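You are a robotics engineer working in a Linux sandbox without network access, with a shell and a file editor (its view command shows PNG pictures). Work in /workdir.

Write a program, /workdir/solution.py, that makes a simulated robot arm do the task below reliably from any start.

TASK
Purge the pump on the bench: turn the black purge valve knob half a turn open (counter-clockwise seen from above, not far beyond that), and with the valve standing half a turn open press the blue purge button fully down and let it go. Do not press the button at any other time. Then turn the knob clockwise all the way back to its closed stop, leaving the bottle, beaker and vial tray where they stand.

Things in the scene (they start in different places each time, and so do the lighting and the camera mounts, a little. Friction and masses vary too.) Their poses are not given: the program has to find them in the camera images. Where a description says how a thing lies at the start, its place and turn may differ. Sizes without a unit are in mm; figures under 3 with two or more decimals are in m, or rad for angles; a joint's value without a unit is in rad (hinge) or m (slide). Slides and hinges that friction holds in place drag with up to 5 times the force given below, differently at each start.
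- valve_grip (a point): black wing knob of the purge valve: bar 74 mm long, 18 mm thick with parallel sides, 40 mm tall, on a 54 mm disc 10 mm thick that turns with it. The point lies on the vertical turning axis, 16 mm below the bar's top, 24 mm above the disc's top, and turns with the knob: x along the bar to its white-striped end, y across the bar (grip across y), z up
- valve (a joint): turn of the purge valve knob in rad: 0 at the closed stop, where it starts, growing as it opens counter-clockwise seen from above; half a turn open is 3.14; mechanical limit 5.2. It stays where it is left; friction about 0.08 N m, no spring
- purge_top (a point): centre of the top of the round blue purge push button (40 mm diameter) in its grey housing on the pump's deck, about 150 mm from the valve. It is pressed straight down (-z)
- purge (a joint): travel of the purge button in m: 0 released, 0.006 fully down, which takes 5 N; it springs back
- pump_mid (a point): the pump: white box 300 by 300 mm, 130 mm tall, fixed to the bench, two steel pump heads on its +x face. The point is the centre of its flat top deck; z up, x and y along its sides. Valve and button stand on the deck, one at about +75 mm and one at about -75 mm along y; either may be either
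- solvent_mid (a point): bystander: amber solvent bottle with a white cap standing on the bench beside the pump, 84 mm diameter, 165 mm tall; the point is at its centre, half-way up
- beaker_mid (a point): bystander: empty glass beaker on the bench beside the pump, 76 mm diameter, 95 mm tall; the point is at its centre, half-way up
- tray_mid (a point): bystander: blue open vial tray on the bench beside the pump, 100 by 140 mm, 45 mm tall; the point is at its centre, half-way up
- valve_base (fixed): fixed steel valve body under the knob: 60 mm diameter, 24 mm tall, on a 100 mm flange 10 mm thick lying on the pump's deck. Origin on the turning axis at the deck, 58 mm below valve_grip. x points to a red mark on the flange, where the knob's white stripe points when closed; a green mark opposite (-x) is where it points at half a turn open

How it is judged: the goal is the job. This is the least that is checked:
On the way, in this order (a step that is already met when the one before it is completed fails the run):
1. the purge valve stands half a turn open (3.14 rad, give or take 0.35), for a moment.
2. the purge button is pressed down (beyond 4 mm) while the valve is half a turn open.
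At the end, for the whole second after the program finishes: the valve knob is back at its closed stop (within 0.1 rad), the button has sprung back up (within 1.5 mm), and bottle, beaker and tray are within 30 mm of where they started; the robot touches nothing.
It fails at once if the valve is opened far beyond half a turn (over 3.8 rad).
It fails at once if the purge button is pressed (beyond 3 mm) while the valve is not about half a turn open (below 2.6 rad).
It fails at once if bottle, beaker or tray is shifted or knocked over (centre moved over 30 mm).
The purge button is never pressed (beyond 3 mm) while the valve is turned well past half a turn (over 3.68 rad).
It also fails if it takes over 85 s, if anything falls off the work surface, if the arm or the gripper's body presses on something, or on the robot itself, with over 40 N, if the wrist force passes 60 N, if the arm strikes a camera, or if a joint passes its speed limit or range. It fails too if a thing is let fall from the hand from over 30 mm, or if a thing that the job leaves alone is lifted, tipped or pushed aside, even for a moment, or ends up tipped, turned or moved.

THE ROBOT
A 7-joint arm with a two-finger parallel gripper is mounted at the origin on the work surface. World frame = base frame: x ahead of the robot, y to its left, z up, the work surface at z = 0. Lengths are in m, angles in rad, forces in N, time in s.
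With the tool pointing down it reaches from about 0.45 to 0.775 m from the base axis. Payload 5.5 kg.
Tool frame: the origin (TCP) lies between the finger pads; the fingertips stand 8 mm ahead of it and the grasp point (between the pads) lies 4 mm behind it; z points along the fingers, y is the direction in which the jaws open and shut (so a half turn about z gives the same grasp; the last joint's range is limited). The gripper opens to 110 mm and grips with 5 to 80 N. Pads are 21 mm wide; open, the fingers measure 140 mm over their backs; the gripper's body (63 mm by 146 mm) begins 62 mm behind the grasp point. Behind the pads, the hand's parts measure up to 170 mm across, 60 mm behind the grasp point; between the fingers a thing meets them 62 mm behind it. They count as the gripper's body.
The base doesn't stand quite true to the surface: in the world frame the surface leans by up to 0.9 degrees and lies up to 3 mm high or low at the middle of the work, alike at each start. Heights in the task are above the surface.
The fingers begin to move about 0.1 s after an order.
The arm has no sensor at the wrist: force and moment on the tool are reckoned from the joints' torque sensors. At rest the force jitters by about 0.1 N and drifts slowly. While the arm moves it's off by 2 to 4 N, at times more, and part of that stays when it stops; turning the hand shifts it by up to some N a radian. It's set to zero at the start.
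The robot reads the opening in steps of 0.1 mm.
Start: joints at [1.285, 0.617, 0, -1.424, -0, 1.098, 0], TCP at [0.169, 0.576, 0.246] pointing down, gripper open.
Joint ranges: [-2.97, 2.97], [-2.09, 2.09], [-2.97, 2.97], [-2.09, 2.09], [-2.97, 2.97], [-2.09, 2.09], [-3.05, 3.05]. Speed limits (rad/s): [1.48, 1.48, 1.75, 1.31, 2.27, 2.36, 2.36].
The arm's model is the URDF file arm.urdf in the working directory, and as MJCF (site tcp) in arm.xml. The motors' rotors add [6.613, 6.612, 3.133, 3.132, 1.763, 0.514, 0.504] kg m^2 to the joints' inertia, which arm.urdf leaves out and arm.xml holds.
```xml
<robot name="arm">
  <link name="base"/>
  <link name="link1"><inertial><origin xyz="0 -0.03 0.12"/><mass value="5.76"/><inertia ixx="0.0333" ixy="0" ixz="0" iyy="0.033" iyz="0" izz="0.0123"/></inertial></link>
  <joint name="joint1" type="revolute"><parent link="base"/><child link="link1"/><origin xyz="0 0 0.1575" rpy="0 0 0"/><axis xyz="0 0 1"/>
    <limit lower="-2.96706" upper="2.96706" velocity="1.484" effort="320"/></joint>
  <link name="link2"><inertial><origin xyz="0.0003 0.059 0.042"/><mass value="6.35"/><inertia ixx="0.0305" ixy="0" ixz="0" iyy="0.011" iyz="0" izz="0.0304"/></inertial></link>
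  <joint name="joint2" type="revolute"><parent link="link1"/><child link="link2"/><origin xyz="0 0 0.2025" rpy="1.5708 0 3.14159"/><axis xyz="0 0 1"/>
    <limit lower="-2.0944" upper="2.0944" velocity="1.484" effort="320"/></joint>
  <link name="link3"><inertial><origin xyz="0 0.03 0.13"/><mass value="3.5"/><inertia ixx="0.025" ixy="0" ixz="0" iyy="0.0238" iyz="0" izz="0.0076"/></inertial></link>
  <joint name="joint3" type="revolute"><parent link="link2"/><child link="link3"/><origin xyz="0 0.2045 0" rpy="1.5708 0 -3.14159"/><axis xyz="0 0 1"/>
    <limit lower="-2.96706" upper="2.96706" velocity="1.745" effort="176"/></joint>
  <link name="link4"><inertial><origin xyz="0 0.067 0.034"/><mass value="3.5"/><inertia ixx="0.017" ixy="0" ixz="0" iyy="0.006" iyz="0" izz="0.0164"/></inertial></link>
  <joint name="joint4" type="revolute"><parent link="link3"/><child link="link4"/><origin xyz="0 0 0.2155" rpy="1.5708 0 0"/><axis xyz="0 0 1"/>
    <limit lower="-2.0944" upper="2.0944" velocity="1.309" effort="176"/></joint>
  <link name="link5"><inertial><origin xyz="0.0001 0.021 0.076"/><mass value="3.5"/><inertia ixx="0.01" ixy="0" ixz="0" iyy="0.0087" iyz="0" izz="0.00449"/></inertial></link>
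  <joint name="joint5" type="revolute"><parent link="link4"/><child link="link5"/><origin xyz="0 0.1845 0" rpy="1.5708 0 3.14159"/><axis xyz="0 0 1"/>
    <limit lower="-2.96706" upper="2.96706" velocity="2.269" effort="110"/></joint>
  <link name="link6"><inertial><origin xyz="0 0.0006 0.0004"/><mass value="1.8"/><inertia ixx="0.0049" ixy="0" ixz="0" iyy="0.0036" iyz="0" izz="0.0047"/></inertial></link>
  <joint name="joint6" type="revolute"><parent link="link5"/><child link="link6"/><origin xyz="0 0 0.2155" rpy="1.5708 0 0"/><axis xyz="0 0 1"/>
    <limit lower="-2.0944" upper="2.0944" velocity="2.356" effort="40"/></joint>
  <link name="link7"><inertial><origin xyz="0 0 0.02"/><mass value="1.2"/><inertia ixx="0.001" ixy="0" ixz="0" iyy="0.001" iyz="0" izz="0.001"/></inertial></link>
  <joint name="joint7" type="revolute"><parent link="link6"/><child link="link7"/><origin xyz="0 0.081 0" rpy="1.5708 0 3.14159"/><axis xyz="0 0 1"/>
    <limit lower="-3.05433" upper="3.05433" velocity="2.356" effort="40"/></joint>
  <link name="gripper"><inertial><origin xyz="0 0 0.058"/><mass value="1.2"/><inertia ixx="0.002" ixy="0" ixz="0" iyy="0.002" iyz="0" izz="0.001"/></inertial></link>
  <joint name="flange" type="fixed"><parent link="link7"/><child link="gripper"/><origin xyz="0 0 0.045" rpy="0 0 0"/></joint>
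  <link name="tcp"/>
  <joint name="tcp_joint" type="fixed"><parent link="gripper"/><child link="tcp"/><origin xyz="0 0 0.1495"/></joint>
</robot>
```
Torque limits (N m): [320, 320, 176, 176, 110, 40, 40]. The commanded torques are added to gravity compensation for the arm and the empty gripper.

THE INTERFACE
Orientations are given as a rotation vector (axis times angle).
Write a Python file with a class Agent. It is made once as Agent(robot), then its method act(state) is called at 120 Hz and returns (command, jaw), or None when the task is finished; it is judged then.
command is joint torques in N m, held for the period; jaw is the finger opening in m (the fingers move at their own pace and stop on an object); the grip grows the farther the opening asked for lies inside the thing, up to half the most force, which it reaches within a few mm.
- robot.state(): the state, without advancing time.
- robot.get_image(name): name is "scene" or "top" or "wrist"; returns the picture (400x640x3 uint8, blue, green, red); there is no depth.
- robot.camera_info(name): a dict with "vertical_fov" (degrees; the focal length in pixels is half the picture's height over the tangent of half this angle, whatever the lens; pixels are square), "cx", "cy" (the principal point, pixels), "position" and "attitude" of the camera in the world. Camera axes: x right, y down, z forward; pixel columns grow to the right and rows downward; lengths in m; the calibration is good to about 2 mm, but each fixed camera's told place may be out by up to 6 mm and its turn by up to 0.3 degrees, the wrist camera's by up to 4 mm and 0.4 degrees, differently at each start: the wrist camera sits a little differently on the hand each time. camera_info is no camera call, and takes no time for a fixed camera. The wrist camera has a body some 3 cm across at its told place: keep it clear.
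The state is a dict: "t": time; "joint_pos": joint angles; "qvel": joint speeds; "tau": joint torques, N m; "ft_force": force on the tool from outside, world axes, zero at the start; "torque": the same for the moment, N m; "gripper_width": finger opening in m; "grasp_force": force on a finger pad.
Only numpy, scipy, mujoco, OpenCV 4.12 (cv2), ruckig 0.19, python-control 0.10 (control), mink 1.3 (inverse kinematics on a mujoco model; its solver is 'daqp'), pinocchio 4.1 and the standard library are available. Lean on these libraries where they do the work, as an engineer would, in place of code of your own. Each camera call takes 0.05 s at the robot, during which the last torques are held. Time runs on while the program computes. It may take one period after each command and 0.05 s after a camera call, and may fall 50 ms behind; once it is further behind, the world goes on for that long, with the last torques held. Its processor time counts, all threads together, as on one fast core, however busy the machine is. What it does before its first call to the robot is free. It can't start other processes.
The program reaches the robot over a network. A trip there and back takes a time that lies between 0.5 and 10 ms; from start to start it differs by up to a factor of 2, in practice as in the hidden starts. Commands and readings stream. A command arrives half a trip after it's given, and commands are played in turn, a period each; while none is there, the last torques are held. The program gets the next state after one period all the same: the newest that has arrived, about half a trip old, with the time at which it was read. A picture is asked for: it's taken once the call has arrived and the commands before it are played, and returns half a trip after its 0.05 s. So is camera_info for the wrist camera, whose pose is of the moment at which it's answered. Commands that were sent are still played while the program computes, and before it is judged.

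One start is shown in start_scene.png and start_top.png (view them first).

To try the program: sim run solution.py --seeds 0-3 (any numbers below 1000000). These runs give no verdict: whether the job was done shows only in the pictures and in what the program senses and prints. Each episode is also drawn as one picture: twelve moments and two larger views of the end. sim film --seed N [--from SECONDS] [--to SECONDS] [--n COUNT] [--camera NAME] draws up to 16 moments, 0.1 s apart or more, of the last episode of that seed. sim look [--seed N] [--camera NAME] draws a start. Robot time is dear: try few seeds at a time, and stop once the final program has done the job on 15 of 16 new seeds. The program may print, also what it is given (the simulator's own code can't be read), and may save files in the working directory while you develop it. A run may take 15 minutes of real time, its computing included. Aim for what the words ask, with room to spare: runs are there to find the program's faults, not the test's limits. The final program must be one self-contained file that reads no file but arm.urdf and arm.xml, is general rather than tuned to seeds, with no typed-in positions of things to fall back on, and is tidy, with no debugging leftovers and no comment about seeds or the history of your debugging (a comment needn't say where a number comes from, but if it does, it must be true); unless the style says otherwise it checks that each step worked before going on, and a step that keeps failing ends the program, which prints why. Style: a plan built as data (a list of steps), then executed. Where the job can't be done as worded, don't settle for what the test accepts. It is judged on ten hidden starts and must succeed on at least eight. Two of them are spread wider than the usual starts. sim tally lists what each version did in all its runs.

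```bash
cd /workdir; ls -la; cat arm.xml; sim --help; nproc
```

View /workdir/start_scene.png

View /workdir/start_top.png

```text
total 628
drwxr-xr-x  3 agent agent   4096 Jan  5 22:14 .
drwxr-xr-x 23 root  root    4096 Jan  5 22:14 ..
-rw-r--r--  1 agent agent   3287 Jan  1  1970 arm.urdf
-rw-r--r--  1 agent agent   2241 Jan  1  1970 arm.xml
drwxr-xr-x  2 agent agent   4096 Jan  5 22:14 pics
-rw-r--r--  1 agent agent 309130 Jan  1  1970 start_scene.png
-rw-r--r--  1 agent agent 311092 Jan  1  1970 start_top.png
<mujoco model="arm">
  <compiler angle="radian" eulerseq="XYZ"/>
  <worldbody>
    <body name="link1" pos="0 0 0.1575" euler="0 0 0">
      <joint name="joint1" axis="0 0 1" range="-2.96706 2.96706" armature="6.61"/>
      <inertial pos="0 -0.03 0.12" mass="5.76" fullinertia="0.0333 0.033 0.0123 0 0 0"/>
      <body name="link2" pos="0 0 0.2025" euler="1.5708 0 3.14159">
        <joint name="joint2" axis="0 0 1" range="-2.0944 2.0944" armature="6.61"/>
        <inertial pos="0.0003 0.059 0.042" mass="6.35" fullinertia="0.0305 0.011 0.0304 0 0 0"/>
        <body name="link3" pos="0 0.2045 0" euler="1.5708 0 -3.14159">
          <joint name="joint3" axis="0 0 1" range="-2.96706 2.96706" armature="3.13"/>
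          <inertial pos="0 0.03 0.13" mass="3.5" fullinertia="0.025 0.0238 0.0076 0 0 0"/>
          <body name="link4" pos="0 0 0.2155" euler="1.5708 0 0">
            <joint name="joint4" axis="0 0 1" range="-2.0944 2.0944" armature="3.13"/>
            <inertial pos="0 0.067 0.034" mass="3.5" fullinertia="0.017 0.006 0.0164 0 0 0"/>
            <body name="link5" pos="0 0.1845 0" euler="1.5708 0 3.14159">
              <joint name="joint5" axis="0 0 1" range="-2.96706 2.96706" armature="1.76"/>
              <inertial pos="0.0001 0.021 0.076" mass="3.5" fullinertia="0.01 0.0087 0.00449 0 0 0"/>
              <body name="link6" pos="0 0 0.2155" euler="1.5708 0 0">
                <joint name="joint6" axis="0 0 1" range="-2.0944 2.0944" armature="0.514"/>
                <inertial pos="0 0.0006 0.0004" mass="1.8" fullinertia="0.0049 0.0036 0.0047 0 0 0"/>
                <body name="link7" pos="0 0.081 0" euler="1.5708 0 3.14159">
                  <joint name="joint7" axis="0 0 1" range="-3.05433 3.05433" armature="0.504"/>
                  <inertial pos="0 0 0.02" mass="1.2" fullinertia="0.001 0.001 0.001 0 0 0"/>
                  <body name="gripper" pos="0 0 0.045" euler="0 0 0">
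                    <inertial pos="0 0 0.058" mass="1.2" diaginertia="0.002 0.002 0.001"/>
                    <site name="tcp" pos="0 0 0.1495"/>
                  </body>
                </body>
              </body>
            </body>
          </body>
        </body>
      </body>
    </body>
  </worldbody>
</mujoco>usage: sim [-h] {run,look,film,tally} ...

positional arguments:
  {run,look,film,tally}

options:
  -h, --help            show this help message and exit
4
```

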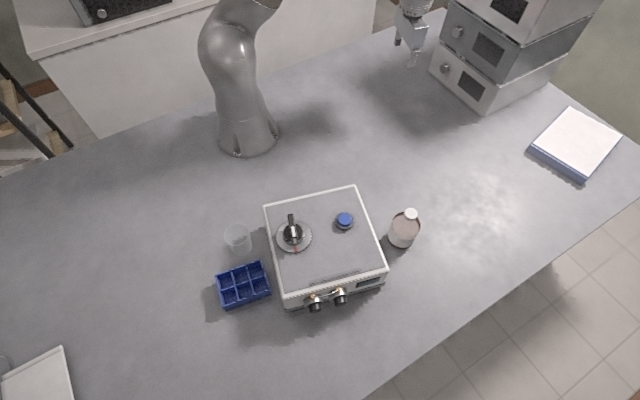

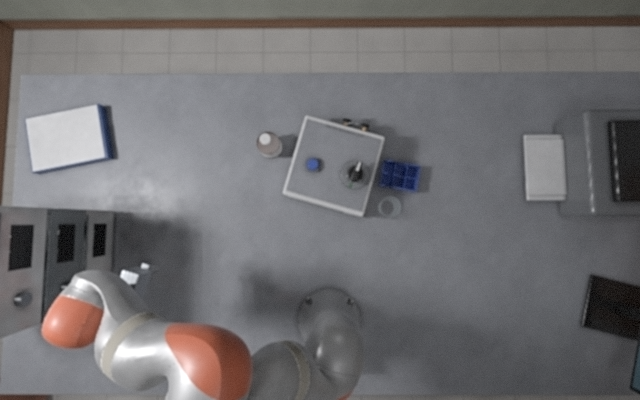

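```bash
cd /workdir; for c in run look film tally; do sim $c --help; done; ls pics; for s in 1 2 3 4 5 6; do sim look --seed $s; done; sim look --seed 1 --camera wrist; ls pics
```

```text
usage: sim run [-h] [--seeds SEEDS] [--film] program

positional arguments:
  program

options:
  -h, --help     show this help message and exit
  --seeds SEEDS
  --film
usage: sim look [-h] [--seed SEED] [--camera CAMERA]

options:
  -h, --help       show this help message and exit
  --seed SEED
  --camera CAMERA
usage: sim film [-h] [--seed SEED] [--from START] [--to STOP] [--n N]
                [--camera CAMERA]

options:
  -h, --help       show this help message and exit
  --seed SEED
  --from START
  --to STOP
  --n N
  --camera CAMERA
usage: sim tally [-h] [program]

positional arguments:
  program

options:
  -h, --help  show this help message and exit
picture: /workdir/pics/look_1.png
picture: /workdir/pics/look_2.png
picture: /workdir/pics/look_3.png
picture: /workdir/pics/look_4.png
picture: /workdir/pics/look_5.png
picture: /workdir/pics/look_6.png
picture: /workdir/pics/look_7.png
look_1.png
look_2.png
look_3.png
look_4.png
look_5.png
look_6.png
look_7.png
```

```bash
cd /workdir; python3 -c "
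import cv2,numpy as np
I=[cv2.imread(f'pics/look_{i}.png') for i in range(1,8)]
print([i.shape for i in I])
cv2.imwrite('m.png',np.vstack([np.hstack(I[0:2]),np.hstack(I[2:4]),np.hstack(I[4:6])]))
"
```

View /workdir/m.png

View /workdir/pics/look_7.png

```text
[(400, 640, 3), (400, 640, 3), (400, 640, 3), (400, 640, 3), (400, 640, 3), (400, 640, 3), (400, 640, 3)]
```

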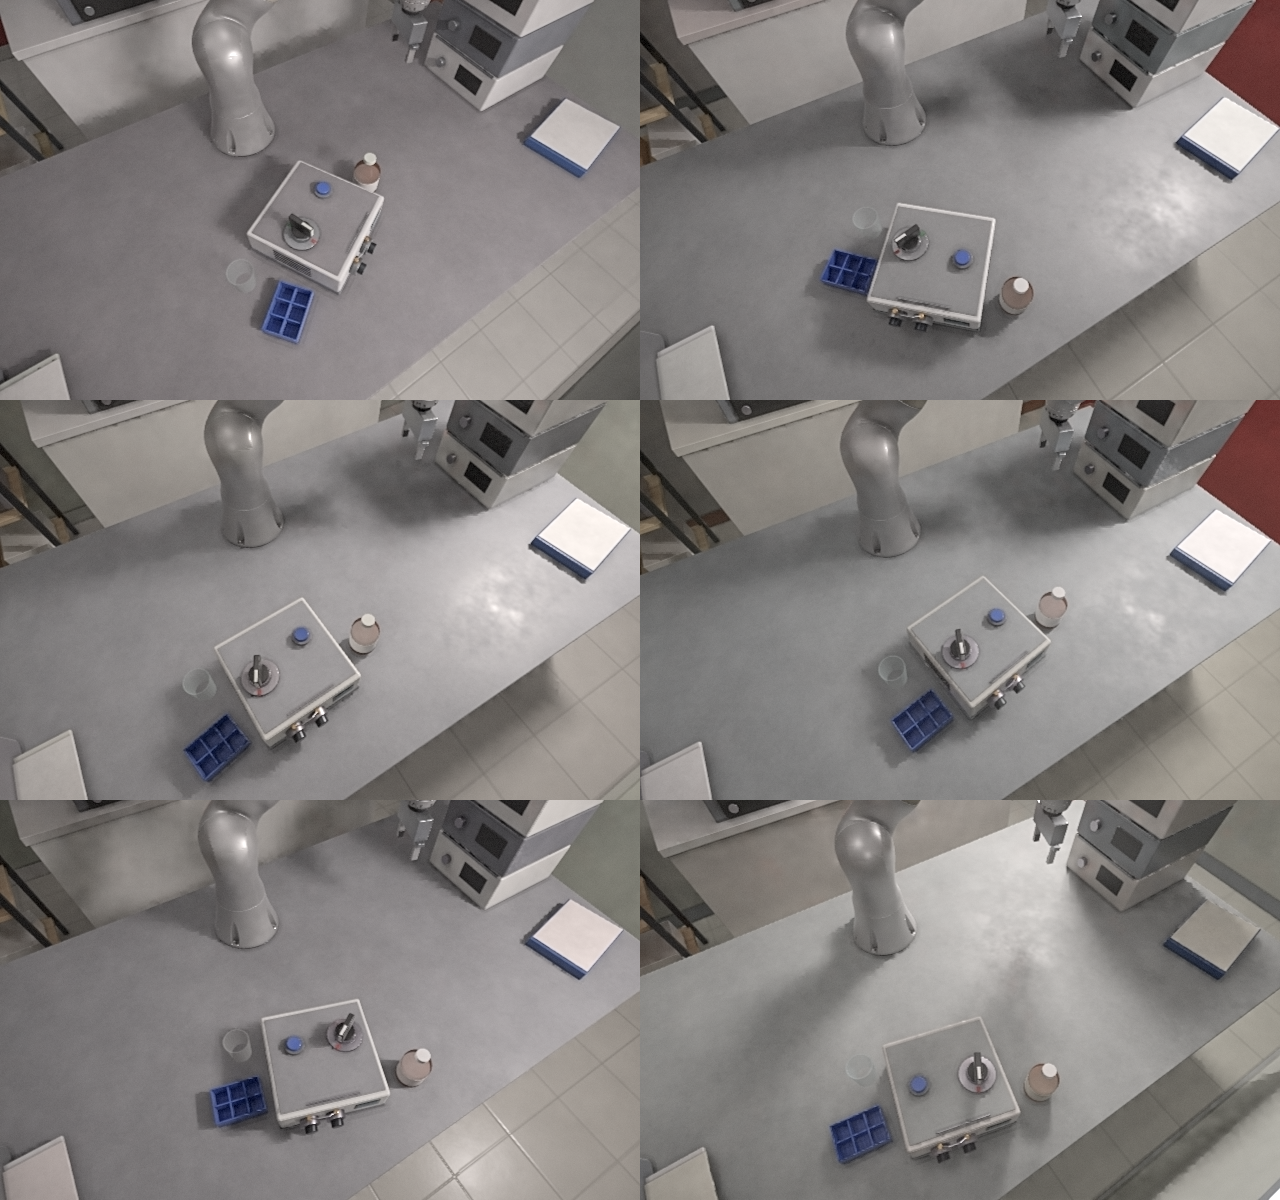

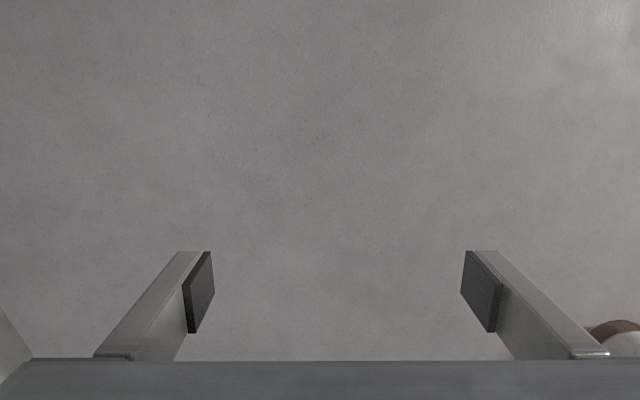

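```bash
cd /workdir; mkdir -p data; cat > probe0.py <<'E'
import numpy as np, pickle, time
class Agent:
    def __init__(s, robot): s.r=robot
    def act(s, st):
        d={n:(s.r.get_image(n), s.r.camera_info(n)) for n in ('scene','top','wrist')}
        for n in d: print(n,d[n][1])
        print(st)
        d['st']=st
        pickle.dump(d,open('/workdir/data/s_%d.pkl'%time.time_ns(),'wb'))
        return None
E
time sim run probe0.py --seeds 0-3; ls data pics
```

```text
seed 0: ran (1.45 s)
  peaks (forces smoothed over 0.04 s; joint_speed as a share of its limit): {'wrist_N': 0.47, 'joint_speed': 0.01}
  printed:
    scene {'vertical_fov': 59.09616353844416, 'cx': 318.0865213875139, 'cy': 200.28086838672928, 'position': array([ 0.91886869, -0.25527882,  1.0581458 ]), 'attitude': array([-2.31512818, -1.32995006,  0.32772971])}
    top {'vertical_fov': 60.742124635129, 'cx': 320.1914334079889, 'cy': 193.017485025145, 'position': array([ 0.37879262, -0.00373413,  1.33980601]), 'attitude': array([-2.15987714,  2.1766475 , -0.095009  ])}
    wrist {'vertical_fov': 59.34940671868731, 'cx': 317.41861874848587, 'cy': 193.26306128167158, 'position': array([0.17948722, 0.65420287, 0.37532201]), 'attitude': array([ 2.80446077, -0.40312304, -0.06416992])}
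    {'t': 0.0, 'joint_pos': array([ 1.28499549e+00,  6.17868134e-01,  7.61277522e-06, -1.42481733e+00,
            1.79547465e-05,  1.09829229e+00,  2.11793967e-06]), 'qvel': array([-9.19592117e-04, -3.80749649e-04, -7.58905911e-04, -3.16802515e-05,
            4.32037405e-04,  1.41081274e-03,  1.40528544e-04]), 'tau': array([ 3.62682153e-01, -6.06547540e+01, -3.17558992e-01,  2.45028703e+01,
           -6.13652890e-01,  4.25152263e-02,  8.37583637e-03]), 'ft_force': array([0., 0., 0.]), 'torque': array([-0.0040308 , -0.00260727, -0.00606297]), 'grasp_force': 0.0, 'gripper_width': 0.110514}
seed 1: ran (1.45 s)
  peaks (forces smoothed over 0.04 s; joint_speed as a share of its limit): {'wrist_N': 0.47, 'joint_speed': 0.01}
  printed:
    scene {'vertical_fov': 59.09616353844416, 'cx': 318.0865213875139, 'cy': 200.28086838672928, 'position': array([ 0.92242128, -0.27856126,  1.02111531]), 'attitude': array([-2.31320399, -1.26551252,  0.32891605])}
    top {'vertical_fov': 60.742124635129, 'cx': 320.1914334079889, 'cy': 193.017485025145, 'position': array([0.36019184, 0.00629208, 1.36144856]), 'attitude': array([-2.13976124,  2.18524462, -0.10025585])}
    wrist {'vertical_fov': 59.34940671868731, 'cx': 317.41861874848587, 'cy': 193.26306128167158, 'position': array([0.17949005, 0.65420191, 0.37532507]), 'attitude': array([ 2.80446077, -0.40312304, -0.06416992])}
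    {'t': 0.0, 'joint_pos': array([ 1.28499685e+00,  6.17869379e-01,  5.71791323e-06, -1.42481868e+00,
            1.83385695e-05,  1.09829588e+00, -5.67678456e-07]), 'qvel': array([-7.85912834e-04, -4.12521338e-05,  9.85199964e-04,  7.59159829e-04,
            5.46788602e-04,  7.16912898e-04,  4.02430625e-04]), 'tau': array([ 3.63899881e-01, -6.06456929e+01, -3.13203014e-01,  2.45136564e+01,
           -6.05581419e-01,  4.59953055e-02,  8.23396465e-03]), 'ft_force': array([0., 0., 0.]), 'torque': array([ 0.005983  , -0.01368882,  0.00404998]), 'grasp_force': 0.0, 'gripper_width': 0.110514}
seed 2: ran (1.45 s)
  peaks (forces smoothed over 0.04 s; joint_speed as a share of its limit): {'wrist_N': 0.47, 'joint_speed': 0.01}
  printed:
    scene {'vertical_fov': 59.09616353844416, 'cx': 318.0865213875139, 'cy': 200.28086838672928, 'position': array([ 0.93772106, -0.24757709,  1.04325234]), 'attitude': array([-2.31336963, -1.34574497,  0.34902885])}
    top {'vertical_fov': 60.742124635129, 'cx': 320.1914334079889, 'cy': 193.017485025145, 'position': array([0.37139194, 0.02269287, 1.36860697]), 'attitude': array([-2.19028523,  2.16267177, -0.12410343])}
    wrist {'vertical_fov': 59.34940671868731, 'cx': 317.41861874848587, 'cy': 193.26306128167158, 'position': array([0.17949352, 0.65419866, 0.37532907]), 'attitude': array([ 2.80446077, -0.40312304, -0.06416992])}
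    {'t': 0.0, 'joint_pos': array([ 1.28499868e+00,  6.17869425e-01,  6.59178982e-06, -1.42481746e+00,
            1.68603098e-05,  1.09829697e+00,  3.37830090e-07]), 'qvel': array([ 0.00056443,  0.00032349,  0.00054603, -0.00069813,  0.00043394,
            0.00025047,  0.00011985]), 'tau': array([ 3.62518688e-01, -6.06540099e+01, -3.26745474e-01,  2.45027714e+01,
           -6.11170518e-01,  4.31301870e-02, -1.42512518e-03]), 'ft_force': array([0., 0., 0.]), 'torque': array([ 0.0015068 ,  0.00786106, -0.00428143]), 'grasp_force': 0.0, 'gripper_width': 0.110514}
seed 3: ran (1.45 s)
  peaks (forces smoothed over 0.04 s; joint_speed as a share of its limit): {'wrist_N': 0.47, 'joint_speed': 0.01}
  printed:
    scene {'vertical_fov': 59.09616353844416, 'cx': 318.0865213875139, 'cy': 200.28086838672928, 'position': array([ 0.93752352, -0.26442698,  1.04526976]), 'attitude': array([-2.31431614, -1.32863923,  0.33798711])}
    top {'vertical_fov': 60.742124635129, 'cx': 320.1914334079889, 'cy': 193.017485025145, 'position': array([0.38548578, 0.00670805, 1.36726113]), 'attitude': array([-2.20010851,  2.15037648, -0.05783851])}
    wrist {'vertical_fov': 59.34940671868731, 'cx': 317.41861874848587, 'cy': 193.26306128167158, 'position': array([0.17948878, 0.6542007 , 0.37532393]), 'attitude': array([ 2.80446077, -0.40312304, -0.06416992])}
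    {'t': 0.0, 'joint_pos': array([ 1.28499736e+00,  6.17869181e-01,  5.23470392e-06, -1.42481761e+00,
            2.01672684e-05,  1.09829517e+00,  7.66274572e-07]), 'qvel': array([ 8.72513906e-05,  5.03907582e-04, -1.82217510e-04, -4.85286873e-04,
           -8.95454625e-06, -5.33211858e-04,  6.35419543e-07]), 'tau': array([ 3.71718019e-01, -6.06501406e+01, -3.22014798e-01,  2.44944964e+01,
           -6.11406088e-01,  4.83894497e-02,  1.01250452e-02]), 'ft_force': array([0., 0., 0.]), 'torque': array([-0.00398195, -0.00553562, -0.00846493]), 'grasp_force': 0.0, 'gripper_width': 0.110514}
4 run
data:
s_1799187389096994233.pkl
s_1799187389105115469.pkl
s_1799187389146931669.pkl
s_1799187389448313995.pkl

pics:
look_1.png
look_2.png
look_3.png
look_4.png
look_5.png
look_6.png
look_7.png

real	0m1.837s
user	0m0.023s
sys	0m0.004s
```

```bash
cd /workdir; cat > t.py <<'E'
import pickle,glob,mujoco,numpy as np,cv2
from scipy.spatial.transform import Rotation as Ro
np.set_printoptions(precision=4,suppress=True)
m=mujoco.MjModel.from_xml_path('arm.xml');d=mujoco.MjData(m)
F=sorted(glob.glob('data/s_*'))
D=pickle.load(open(F[0],'rb'))
d.qpos[:]=D['st']['joint_pos'];mujoco.mj_forward(m,d)
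R=d.site_xmat[0].reshape(3,3);p=d.site_xpos[0];print(R,p,d.qfrc_bias)
c=D['wrist'][1];print(R.T@(c['position']-p),R.T@Ro.from_rotvec(c['attitude']).as_matrix())
o=[]
for f in F:
    D=pickle.load(open(f,'rb'));r=[]
    for n in('top','scene'):
        im,c=D[n];X,Y=np.meshgrid(np.linspace(.9,.3,400),np.linspace(.375,-.375,500),indexing='ij')
        P=(np.stack([X,Y,X*0+.14],-1)-c['position'])@Ro.from_rotvec(c['attitude']).as_matrix()
        fo=200/np.tan(np.radians(c['vertical_fov'])/2)
        r.append(cv2.remap(im,(P[...,0]/P[...,2]*fo+c['cx']).astype('f4'),(P[...,1]/P[...,2]*fo+c['cy']).astype('f4'),cv2.INTER_CUBIC))
    o.append(np.vstack(r))
cv2.imwrite('m.png',np.hstack(o))
E
python3 t.py
```

View /workdir/m.png

```text
[[-0.2819 -0.9594  0.0001]
 [-0.9594  0.2819  0.0006]
 [-0.0006  0.     -1.    ]] [0.1691 0.5754 0.245 ] [  0.     -60.1987  -0.493   24.699   -0.6359  -0.002   -0.    ]
[-0.0786  0.0122 -0.1303] [[-0.0002  0.9519  0.3065]
 [-1.     -0.0004  0.0006]
 [ 0.0007 -0.3065  0.9519]]
```

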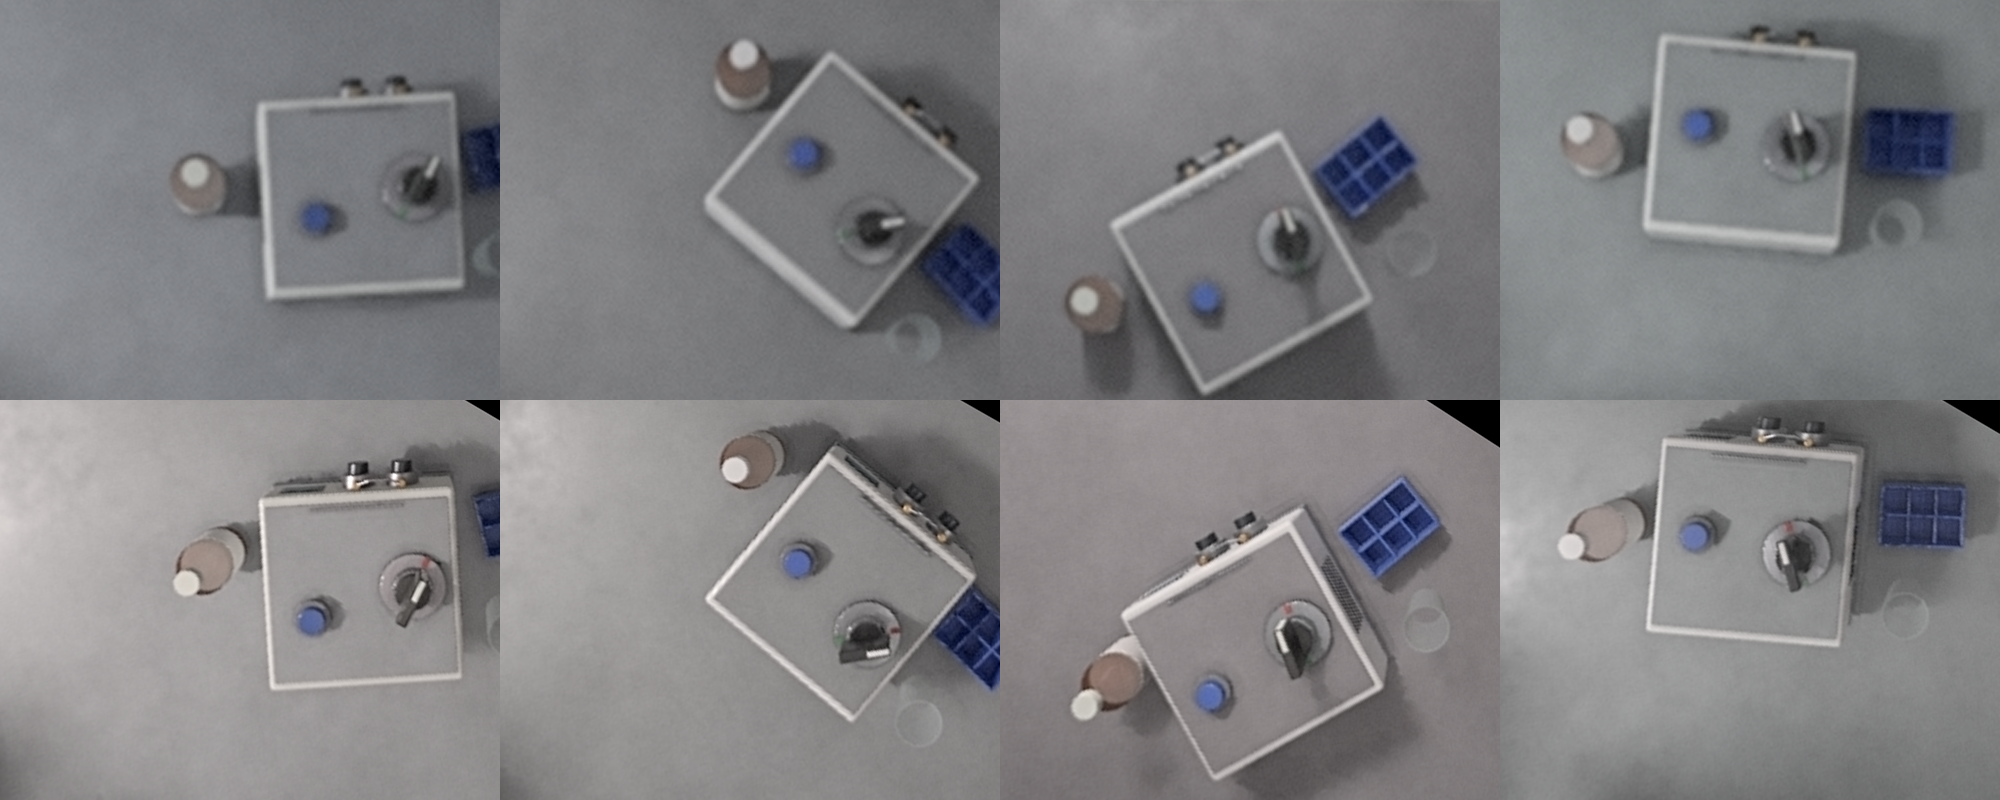

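```bash
cd /workdir; cat > core.py <<'E'
import os
from dataclasses import dataclass

import cv2
import mujoco
import numpy as np
from ruckig import InputParameter, Ruckig, Trajectory
from scipy.spatial.transform import Rotation

DT = 1 / 120
UP = np.array([0.0, 0.0, 1.0])
DECK_Z = 0.130
DISC_TOP_Z = 0.164
BUTTON_RADIUS = 0.020

class StepFailed(Exception):
    pass

def tool_down(yaw):
    c, s = np.cos(yaw), np.sin(yaw)
    return np.array([[c, s, 0], [s, -c, 0], [0, 0, -1.0]])

class View:
    def __init__(self, image, info):
        self.image = image.astype(np.float32)
        self.origin = np.array(info["position"], float)
        self.axes = Rotation.from_rotvec(info["attitude"]).as_matrix()
        self.focal = image.shape[0] / 2 / np.tan(np.radians(info["vertical_fov"]) / 2)
        self.centre = np.array([info["cx"], info["cy"]])
    def project(self, points):
        local = (points - self.origin) @ self.axes
        return local[..., :2] / local[..., 2:] * self.focal + self.centre
    def ray(self, pixel):
        ray = self.axes @ np.append((pixel - self.centre) / self.focal, 1)
        return ray / np.linalg.norm(ray)
    def sample(self, points):
        return cv2.remap(self.image, self.project(points).astype(np.float32), None, cv2.INTER_LINEAR, borderMode=cv2.BORDER_REPLICATE)

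def blueness(c):
    return (c[..., 0] - c[..., 1:].max(-1)) / (c[..., 0] + 20)

def triangulate(origins, rays):
    across = [np.eye(3) - np.outer(r, r) for r in rays]
    point = np.linalg.solve(sum(across), sum(a @ o for a, o in zip(across, origins)))
    return point, max(np.linalg.norm(a @ (point - o)) for a, o in zip(across, origins))

def blue_spots(view):
    mask = (blueness(cv2.GaussianBlur(view.image, (0, 0), 1)) > 0.2).astype(np.uint8)
    _, _, stats, centres = cv2.connectedComponentsWithStats(mask)
    return [(c, np.sqrt(s[cv2.CC_STAT_AREA] / np.pi)) for s, c in zip(stats[1:], centres[1:]) if s[cv2.CC_STAT_AREA] > 20]

def spot_button(views):
    best=[]
    for a in blue_spots(views[0]):
        for b in blue_spots(views[1]):
            point, miss = triangulate([v.origin for v in views], [v.ray(s[0]) for v, s in zip(views, (a, b))])
            radii = np.array([s[1] / v.focal * ((point - v.origin) @ v.axes[:, 2]) for v, s in zip(views, (a, b))])
            cost = miss + np.abs(radii - BUTTON_RADIUS).sum()
            if DECK_Z - 0.02 < point[2] < DECK_Z + 0.08 and cost < 0.03:
                best.append((cost, point))
    print(best)
    return min(best, key=lambda b: b[0])[1]

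def spot_valve(views, button):
    cell = 0.002
    ticks = np.arange(-0.27, 0.27, cell)
    x, y = np.meshgrid(ticks, ticks)
    grid = np.dstack([x + button[0], y + button[1], np.full_like(x, DISC_TOP_Z)])
    scores = []
    for view in views:
        colour = view.sample(grid)
        grey = colour.mean(-1)
        blue = cv2.dilate((blueness(colour) > 0.2).astype(np.uint8), np.ones((9, 9), np.uint8)) > 0
        grey[blue] = np.median(grey)
        scores.append(1 - cv2.GaussianBlur(grey, (0, 0), 0.014 / cell) / cv2.GaussianBlur(grey, (0, 0), 0.035 / cell))
    score = np.minimum(*scores) * (np.abs(np.hypot(x, y) - 0.16) < 0.05)
    i = np.unravel_index(score.argmax(), score.shape)
    s2=score*(np.linalg.norm(grid-grid[i],axis=-1)>.05)
    print('valve',grid[i],score[i],s2.max(),np.hypot(x,y)[i])
    return grid[i]

class Arm:
    def __init__(self, state):
        self.model = mujoco.MjModel.from_xml_path("arm.xml")
        self.model.opt.gravity[:] = 0
        self.data = mujoco.MjData(self.model)
        self.state = state
        self.q = np.array(state["joint_pos"])
        self.speed = np.zeros(7)
        self.bias = np.zeros(7)
        self.jaw = 0.11
        self.log=[]
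    def pose(self, q):
        self.data.qpos[:] = q
        mujoco.mj_kinematics(self.model, self.data)
        return self.data.site_xpos[0].copy(), self.data.site_xmat[0].reshape(3, 3).copy()
    def solve(self, position, yaw, seed):
        q = np.array(seed, float); free=[0,1,3,4,5,6]
        jac = np.zeros((6, 7))
        for _ in range(40):
            p, R = self.pose(q)
            error = np.r_[position - p, Rotation.from_matrix(tool_down(yaw) @ R.T).as_rotvec()]
            if np.abs(error).max() < 1e-8: return q
            mujoco.mj_comPos(self.model, self.data)
            mujoco.mj_jacSite(self.model, self.data, jac[:3], jac[3:], 0)
            step = np.linalg.lstsq(jac[:, free], error, rcond=None)[0]
            q[free] += step * min(1, 0.5 / np.abs(step).max())
        raise StepFailed("ik")
    def command(self, q):
        speed = (q - self.q) / DT
        accel = (speed - self.speed) / DT
        error = self.q - self.state["joint_pos"]
        speed_error = self.speed - self.state["qvel"]
        self.bias += 800 * error * DT
        d = self.data
        d.qpos[:], d.qvel[:] = self.state["joint_pos"], speed
        d.qacc[:] = accel + 280 * error + 28 * speed_error + self.bias
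        mujoco.mj_inverse(self.model, d)
        s=self.state
        self.log.append(np.r_[s['t'],self.q,s['joint_pos'],s['qvel'],d.qfrc_inverse,s['tau'],s['ft_force'],s['torque'],s['gripper_width'],s['grasp_force']])
        self.q, self.speed = q, speed
        return d.qfrc_inverse.copy(), self.jaw
    def hold(self, seconds):
        for _ in range(round(seconds / DT)):
            yield self.command(self.q)
    def move_joints(self, goal):
        r = InputParameter(7)
        r.current_position, r.target_position = self.q, goal
        r.max_velocity = [.7,.7,.8,.6,1.1,1.1,1.4]
        r.max_acceleration = [1.5]*6+[3]
        r.max_jerk = [6]*6+[12]
        path = Trajectory(7)
        Ruckig(7).calculate(r, path)
        for t in np.arange(DT, path.duration + DT, DT):
            yield self.command(np.array(path.at_time(min(t, path.duration))[0]))
E
cat core.py > probe1.py; cat >> probe1.py <<'E'
import pickle,time
class Agent:
    def __init__(s,r):
        s.r=r; s.arm=Arm(r.state()); s.g=s.run()
    def act(s,st):
        s.arm.state=st
        return next(s.g,None)
    def run(s):
        a=s.arm; D={n:(s.r.get_image(n), s.r.camera_info(n)) for n in ('scene','top')}
        V=[View(*D[n]) for n in D]
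        b=spot_button(V); v=spot_valve(V,b); D['b']=b;D['v']=v;D['w']=[]
        yield from a.hold(.2)
        for p,q7 in ((v,1.57),(v,-1.57),(b,-1.57),(b,1.57)):
            az=np.arctan2(p[1],p[0])
            q=a.solve(np.r_[p[:2],.27 if p is v else .25],az+np.pi-q7,[az,.6,0,-1.4,0,1.1,q7])
            yield from a.move_joints(q); yield from a.hold(.5)
            D['w'].append((s.r.get_image('wrist'),s.r.camera_info('wrist'),a.state))
            yield from a.hold(.1)
        D['log']=np.array(a.log)
        pickle.dump(D,open('/workdir/data/p_%d.pkl'%time.time_ns(),'wb'))
E
python3 -c "
from core import *
import glob,pickle
for f in sorted(glob.glob('data/s_*')):
    D=pickle.load(open(f,'rb'));V=[View(*D[n]) for n in ('scene','top')]
    spot_valve(V,spot_button(V))
" && sim run probe1.py --seeds 5-6
```

```text
[(np.float64(0.005359531886446943), array([ 0.57226013, -0.09746996,  0.15065921]))]
valve [ 0.62626013 -0.23546996  0.164     ] 0.17453736 0.08878416 0.14818906842274163
[(np.float64(0.0025891964623910545), array([ 0.66341641, -0.07906459,  0.16522127]))]
valve [ 0.54741641 -0.17906459  0.164     ] 0.3506081 0.16588992 0.153153517752613
[(np.float64(0.0037544981482582054), array([0.45125102, 0.06507881, 0.12952223]))]
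valve [ 0.52725102 -0.07292119  0.164     ] 0.31829125 0.13499695 0.15754364474646387
[(np.float64(0.00578738734375972), array([0.70363419, 0.0732238 , 0.16824908]))]
valve [ 0.67363419 -0.0767762   0.164     ] 0.30017883 0.11377233 0.1529705854077834
seed 5: ran (13.81 s, 0.07 s of it while the program computed)
  peaks (forces smoothed over 0.04 s; joint_speed as a share of its limit): {'wrist_N': 2.52, 'joint_speed': 0.59}
  printed:
    [(np.float64(0.003154329030803855), array([ 0.58053357, -0.11591265,  0.14278526]))]
    valve [0.63853357 0.03008735 0.164     ] 0.19079089 0.14253944 0.15709869509324428
seed 6: ran (13.93 s, 0.07 s of it while the program computed)
  peaks (forces smoothed over 0.04 s; joint_speed as a share of its limit): {'wrist_N': 2.71, 'joint_speed': 0.59}
  printed:
    [(np.float64(0.007524100542318449), array([ 0.64456975, -0.19507386,  0.14296946]))]
    valve [ 0.70456975 -0.06307386  0.164     ] 0.18376756 0.08009452 0.1449965516831353
seed 5 drawn, picture: /workdir/pics/film_6_5.png
seed 6 drawn, picture: /workdir/pics/film_6_6.png
2 run
```

```bash
cd /workdir; ls data pics; cat > t.py <<'E'
import pickle,glob,numpy as np,cv2
np.set_printoptions(precision=4,suppress=True,linewidth=200)
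o=[]
for f in sorted(glob.glob('data/p_*')):
    D=pickle.load(open(f,'rb'));W=[w[0] for w in D['w']]
    o+= [np.hstack(W[:2]),np.hstack(W[2:])]
    L=D['log']
for l in L[::30]: print('%.2f'%l[0],np.round((l[1:8]-l[8:15])*1e3,1),np.round(l[22:29],1),np.round(l[35],2),np.round(l[36:42],2))
cv2.imwrite('m.png',np.vstack(o))
E
python3 t.py; python3 -c "import matplotlib"
```

View /workdir/m.png

```text
data:
p_1799187595698016856.pkl
p_1799187595764973064.pkl
s_1799187389096994233.pkl
s_1799187389105115469.pkl
s_1799187389146931669.pkl
s_1799187389448313995.pkl

pics:
film_6_5.png
film_6_6.png
look_1.png
look_2.png
look_3.png
look_4.png
look_5.png
look_6.png
look_7.png
0.00 [0. 0. 0. 0. 0. 0. 0.] [-0.   0.1  0.  -0.  -0.   0.  -0. ] 0.0 [0.   0.   0.   0.01 0.   0.  ]
0.42 [-0.   0.  -0.   0.  -0.   0.   0.1] [-2.7  3.  -0.4  0.9 -0.1  0.2  0.3] 0.17 [-0.23  0.1  -0.09 -0.01 -0.01 -0.02]
0.68 [-0.6  0.1  0.1  0.4  0.   0.2  1.3] [-15.6  -0.3  -2.6   2.3  -0.3  -0.    1.4] 1.05 [-2.91  0.11  0.94  0.22  0.36  0.14]
0.93 [-0.6  0.   0.2  0.   0.   0.1  0.7] [-12.5  -0.1  -1.8   0.1  -0.3   0.1   0.3] -0.04 [-0.78  0.74 -0.38 -0.06  0.01 -0.03]
1.18 [-0.  -0.   0.2  0.   0.   0.   0.2] [-2.9 -0.3 -0.1 -0.  -0.   0.2  0.3] -0.2 [ 1.41 -1.95  1.82 -0.04 -0.17 -0.2 ]
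1.43 [ 0.   0.   0.1  0.   0.  -0.   0. ] [-3.2 -0.3 -0.1  0.1 -0.   0.2  0.3] -0.5 [ 1.53 -3.84  0.49 -0.52 -0.21 -0.5 ]
1.68 [ 0. -0.  0. -0.  0.  0.  0.] [-3.3 -0.3 -0.2  0.  -0.   0.2  0.3] -1.11 [ 2.57 -6.01 -0.85 -1.04 -0.23 -1.1 ]
1.93 [ 0. -0.  0.  0. -0. -0.  0.] [-3.3 -0.6 -0.3  0.1 -0.   0.2  0.3] -1.23 [ 1.74 -6.62  0.53 -0.96 -0.26 -1.24]
2.17 [ 0.  0.  0.  0.  0. -0.  0.] [-3.1 -0.2 -0.   0.1  0.   0.2  0.3] -1.54 [-0.19 -8.45 -0.18 -1.25  0.12 -1.55]
2.42 [ 0.1  0.   0.  -0.  -0.   0.  -0. ] [ 2.2 -0.4  0.6  0.1  0.1  0.2  0.3] -1.61 [-1.11 -9.67  0.02 -1.33  0.24 -1.62]
2.67 [ 0.6  0.  -0.1  0.   0.  -0.  -0.3] [14.1  0.4  2.4  0.3  0.3  0.1 -0.4] -1.76 [ -1.46 -10.21   0.2   -1.31   0.19  -1.3 ]
2.92 [ 0.5 -0.2 -0.3 -0.4 -0.  -0.2 -1.4] [ 7.9 -7.5  1.3 -1.7  0.2 -0.4 -0.7] -2.23 [ -2.92 -10.87   0.35  -1.59   0.32  -1.61]
3.17 [-0.  -0.  -0.2 -0.1 -0.  -0.1 -0.5] [ 0.1  0.3  0.   0.   0.  -0.   0. ] -1.54 [-2.37 -9.78  0.41 -1.52  0.24 -1.58]
3.42 [-0.  -0.  -0.1 -0.  -0.  -0.1 -0.1] [-0.1  0.1 -0.  -0.1 -0.   0.  -0. ] -1.56 [ -2.12 -10.04   0.51  -1.54   0.25  -1.56]
3.73 [-0.  0. -0. -0.  0. -0. -0.] [ 0.2 -0.1 -0.   0.   0.   0.  -0.1] -1.61 [ -2.23 -10.2    0.6   -1.52   0.26  -1.57]
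3.98 [ 0.  -0.  -0.  -0.   0.   0.  -1.2] [ 0.3 -0.1 -0.  -0.1 -0.   0.  -1.7] -2.61 [-2.22 -8.95 -0.89 -1.22  0.44 -1.48]
4.22 [-0.  -0.  -0.  -0.  -0.   0.  -2.1] [ 0.1 -0.1  0.  -0.   0.   0.  -1.7] -2.61 [-0.98 -9.99  0.03 -1.46  0.19 -1.67]
4.47 [ 0. -0.  0.  0. -0. -0. -1.] [-0.2 -0.1  0.   0.   0.  -0.  -0.6] -1.98 [ -1.12 -11.    -1.08  -1.57   0.38  -1.97]
4.72 [ 0.   0.   0.   0.  -0.  -0.  -0.2] [ 0.  -0.1 -0.   0.  -0.   0.  -0.6] -1.55 [-0.18 -8.82 -0.75 -1.32  0.14 -1.56]
4.97 [-0.   0.  -0.  -0.   0.   0.  -0.1] [-0.1 -0.1  0.   0.1 -0.  -0.  -0.6] -1.27 [ 0.21 -8.06  0.13 -1.17 -0.07 -1.27]
5.22 [ 0. -0. -0. -0.  0. -0. -0.] [ 0.  -0.1 -0.1 -0.1 -0.  -0.  -0.6] -0.8 [ 0.86 -5.86 -0.05 -0.87 -0.15 -0.78]
5.47 [-0.  0. -0.  0. -0.  0. -0.] [ 0.2 -0.   0.   0.   0.  -0.  -0.6] -0.47 [ 1.48 -3.45  1.42 -0.28 -0.28 -0.45]
5.72 [ 0.  0. -0. -0.  0. -0. -0.] [-0.   0.1 -0.  -0.  -0.   0.  -0.6] -0.39 [ 2.02 -1.24  0.75 -0.06 -0.29 -0.37]
5.97 [ 0. -0.  0. -0.  0. -0.  0.] [-0.1 -0.2 -0.   0.1 -0.  -0.  -0.4] -0.05 [ 0.44  0.68 -0.75 -0.04 -0.12 -0.1 ]
6.22 [-0.   0.   0.   0.  -0.   0.   1.3] [-0.1 -0.3  0.   0.1  0.  -0.   1.1] 1.01 [ 0.01  1.06  0.21  0.23  0.04 -0.11]
6.47 [-0.   0.  -0.   0.   0.  -0.   2.1] [-0.2 -0.2 -0.  -0.   0.   0.   1.1] 1.2 [-2.48  0.45 -0.07  0.05  0.37  0.27]
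6.72 [ 0.   0.   0.   0.  -0.  -0.   0.9] [ 0.  -0.1  0.1  0.  -0.  -0.  -0. ] 0.22 [-2.5   0.47 -0.67  0.03  0.3   0.24]
6.97 [-0.   0.   0.   0.   0.   0.   0.2] [ 0.2  0.   0.1 -0.   0.1 -0.   0. ] 0.21 [-2.66  0.68 -0.47  0.02  0.29  0.22]
7.28 [ 0.1  0.  -0.  -0.   0.  -0.   0. ] [ 0.4  0.1  0.1 -0.  -0.   0.  -0. ] 0.22 [-2.44  0.62 -0.46  0.05  0.33  0.23]
7.53 [-0.4 -0.2  0.  -0.4 -0.  -0.4  0. ] [-13.3  -2.1  -2.   -4.8  -0.3  -0.3   0. ] 0.2 [-0.98  2.22  0.28  0.14  0.19  0.2 ]
7.78 [-0.3 -0.   0.2 -0.3  0.  -0.2  0. ] [-5.3 -0.7 -0.5 -1.3 -0.1 -0.  -0. ] 0.08 [-0.37  0.9  -0.62 -0.02  0.01  0.08]
8.03 [ 0.3 -0.   0.1  0.2  0.  -0.1 -0. ] [10.8 -2.1  2.1  3.2  0.3 -0.2 -0. ] 0.15 [-2.07 -1.73 -0.74 -0.13  0.19  0.15]
8.28 [ 0.4  0.3 -0.1  0.4 -0.   0.4  0. ] [4.7 4.6 0.8 1.1 0.  0.2 0. ] 0.2 [-1.57 -0.91  0.36 -0.1   0.18  0.19]
8.53 [-0.   0.  -0.1  0.1 -0.   0.2  0. ] [-0.  -0.1 -0.   0.  -0.  -0.   0. ] 0.19 [-1.17  0.06 -0.41 -0.04  0.16  0.19]
8.78 [-0. -0. -0.  0. -0.  0.  0.] [-0.2 -0.  -0.1 -0.1 -0.  -0.   0. ] 0.19 [-1.25 -0.06 -0.03 -0.03  0.14  0.16]
9.08 [-0.   0.  -0.  -0.  -0.   0.   0.1] [ 0.1  0.1 -0.   0.   0.   0.   0.4] 0.41 [-1.02  0.07 -0.03 -0.03  0.15  0.18]
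9.33 [ 0.   0.  -0.   0.  -0.   0.   1.5] [ 0.2 -0.1 -0.   0.1  0.   0.   1.8] 1.39 [-0.38 -1.84 -0.8  -0.41 -0.02  0.24]
9.58 [-0.  0. -0.  0. -0. -0.  2.] [-0.2  0.2 -0.1 -0.1 -0.1 -0.   1.4] 0.43 [ 2.2  -1.28  0.15 -0.18 -0.31 -0.28]
9.83 [-0.  -0.   0.   0.  -0.   0.   0.7] [ 0.2  0.   0.1 -0.  -0.  -0.   0.6] -0.31 [ 1.63 -1.81 -0.57 -0.36 -0.23 -0.31]
10.08 [ 0.   0.  -0.  -0.   0.   0.   0.2] [-0.   0.1  0.  -0.  -0.   0.   0.6] -0.37 [ 1.71 -1.26  1.33  0.04 -0.34 -0.36]
10.33 [-0.   0.   0.  -0.   0.   0.   0.1] [-0.   0.1  0.  -0.1  0.   0.   0.6] -0.89 [ 1.81 -5.44  0.52 -0.76 -0.3  -0.91]
10.58 [-0. -0.  0. -0.  0. -0.  0.] [ 0.   0.   0.1  0.   0.  -0.   0.6] -1.13 [ 0.89 -6.67  0.89 -0.91 -0.29 -1.12]
10.83 [-0.  0. -0. -0. -0.  0.  0.] [ 0.1 -0.1 -0.   0.1  0.  -0.   0.6] -1.54 [-0.16 -8.75  0.31 -1.27 -0.03 -1.53]
11.08 [ 0.  0.  0. -0. -0. -0.  0.] [ 0.1 -0.   0.  -0.  -0.  -0.   0.6] -1.94 [ -1.44 -10.65   0.01  -1.57   0.26  -1.91]
11.33 [-0.  -0.  -0.   0.  -0.   0.  -0.1] [ 0.3 -0.   0.1  0.1  0.  -0.   0.1] -2.07 [ -2.59 -10.     0.86  -1.57   0.23  -1.78]
11.58 [-0.   0.  -0.   0.  -0.   0.  -1.5] [-0.1  0.2 -0.  -0.  -0.1  0.  -1.2] -2.76 [-3.6  -9.73 -0.27 -1.38  0.57 -1.64]
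11.83 [-0. -0.  0.  0.  0.  0. -2.] [ 0.2  0.1  0.1  0.1  0.  -0.  -0.8] -2.28 [-4.42 -9.35  0.58 -1.43  0.59 -1.6 ]
12.08 [-0.  -0.   0.  -0.   0.   0.  -0.7] [-0.2  0.1 -0.1 -0.1  0.   0.   0. ] -1.65 [-4.81 -9.34  0.55 -1.48  0.63 -1.66]
12.33 [ 0.  -0.   0.   0.   0.  -0.  -0.2] [-0.1 -0.2 -0.   0.1  0.  -0.   0. ] -1.69 [-4.84 -9.38  0.51 -1.5   0.66 -1.7 ]
```

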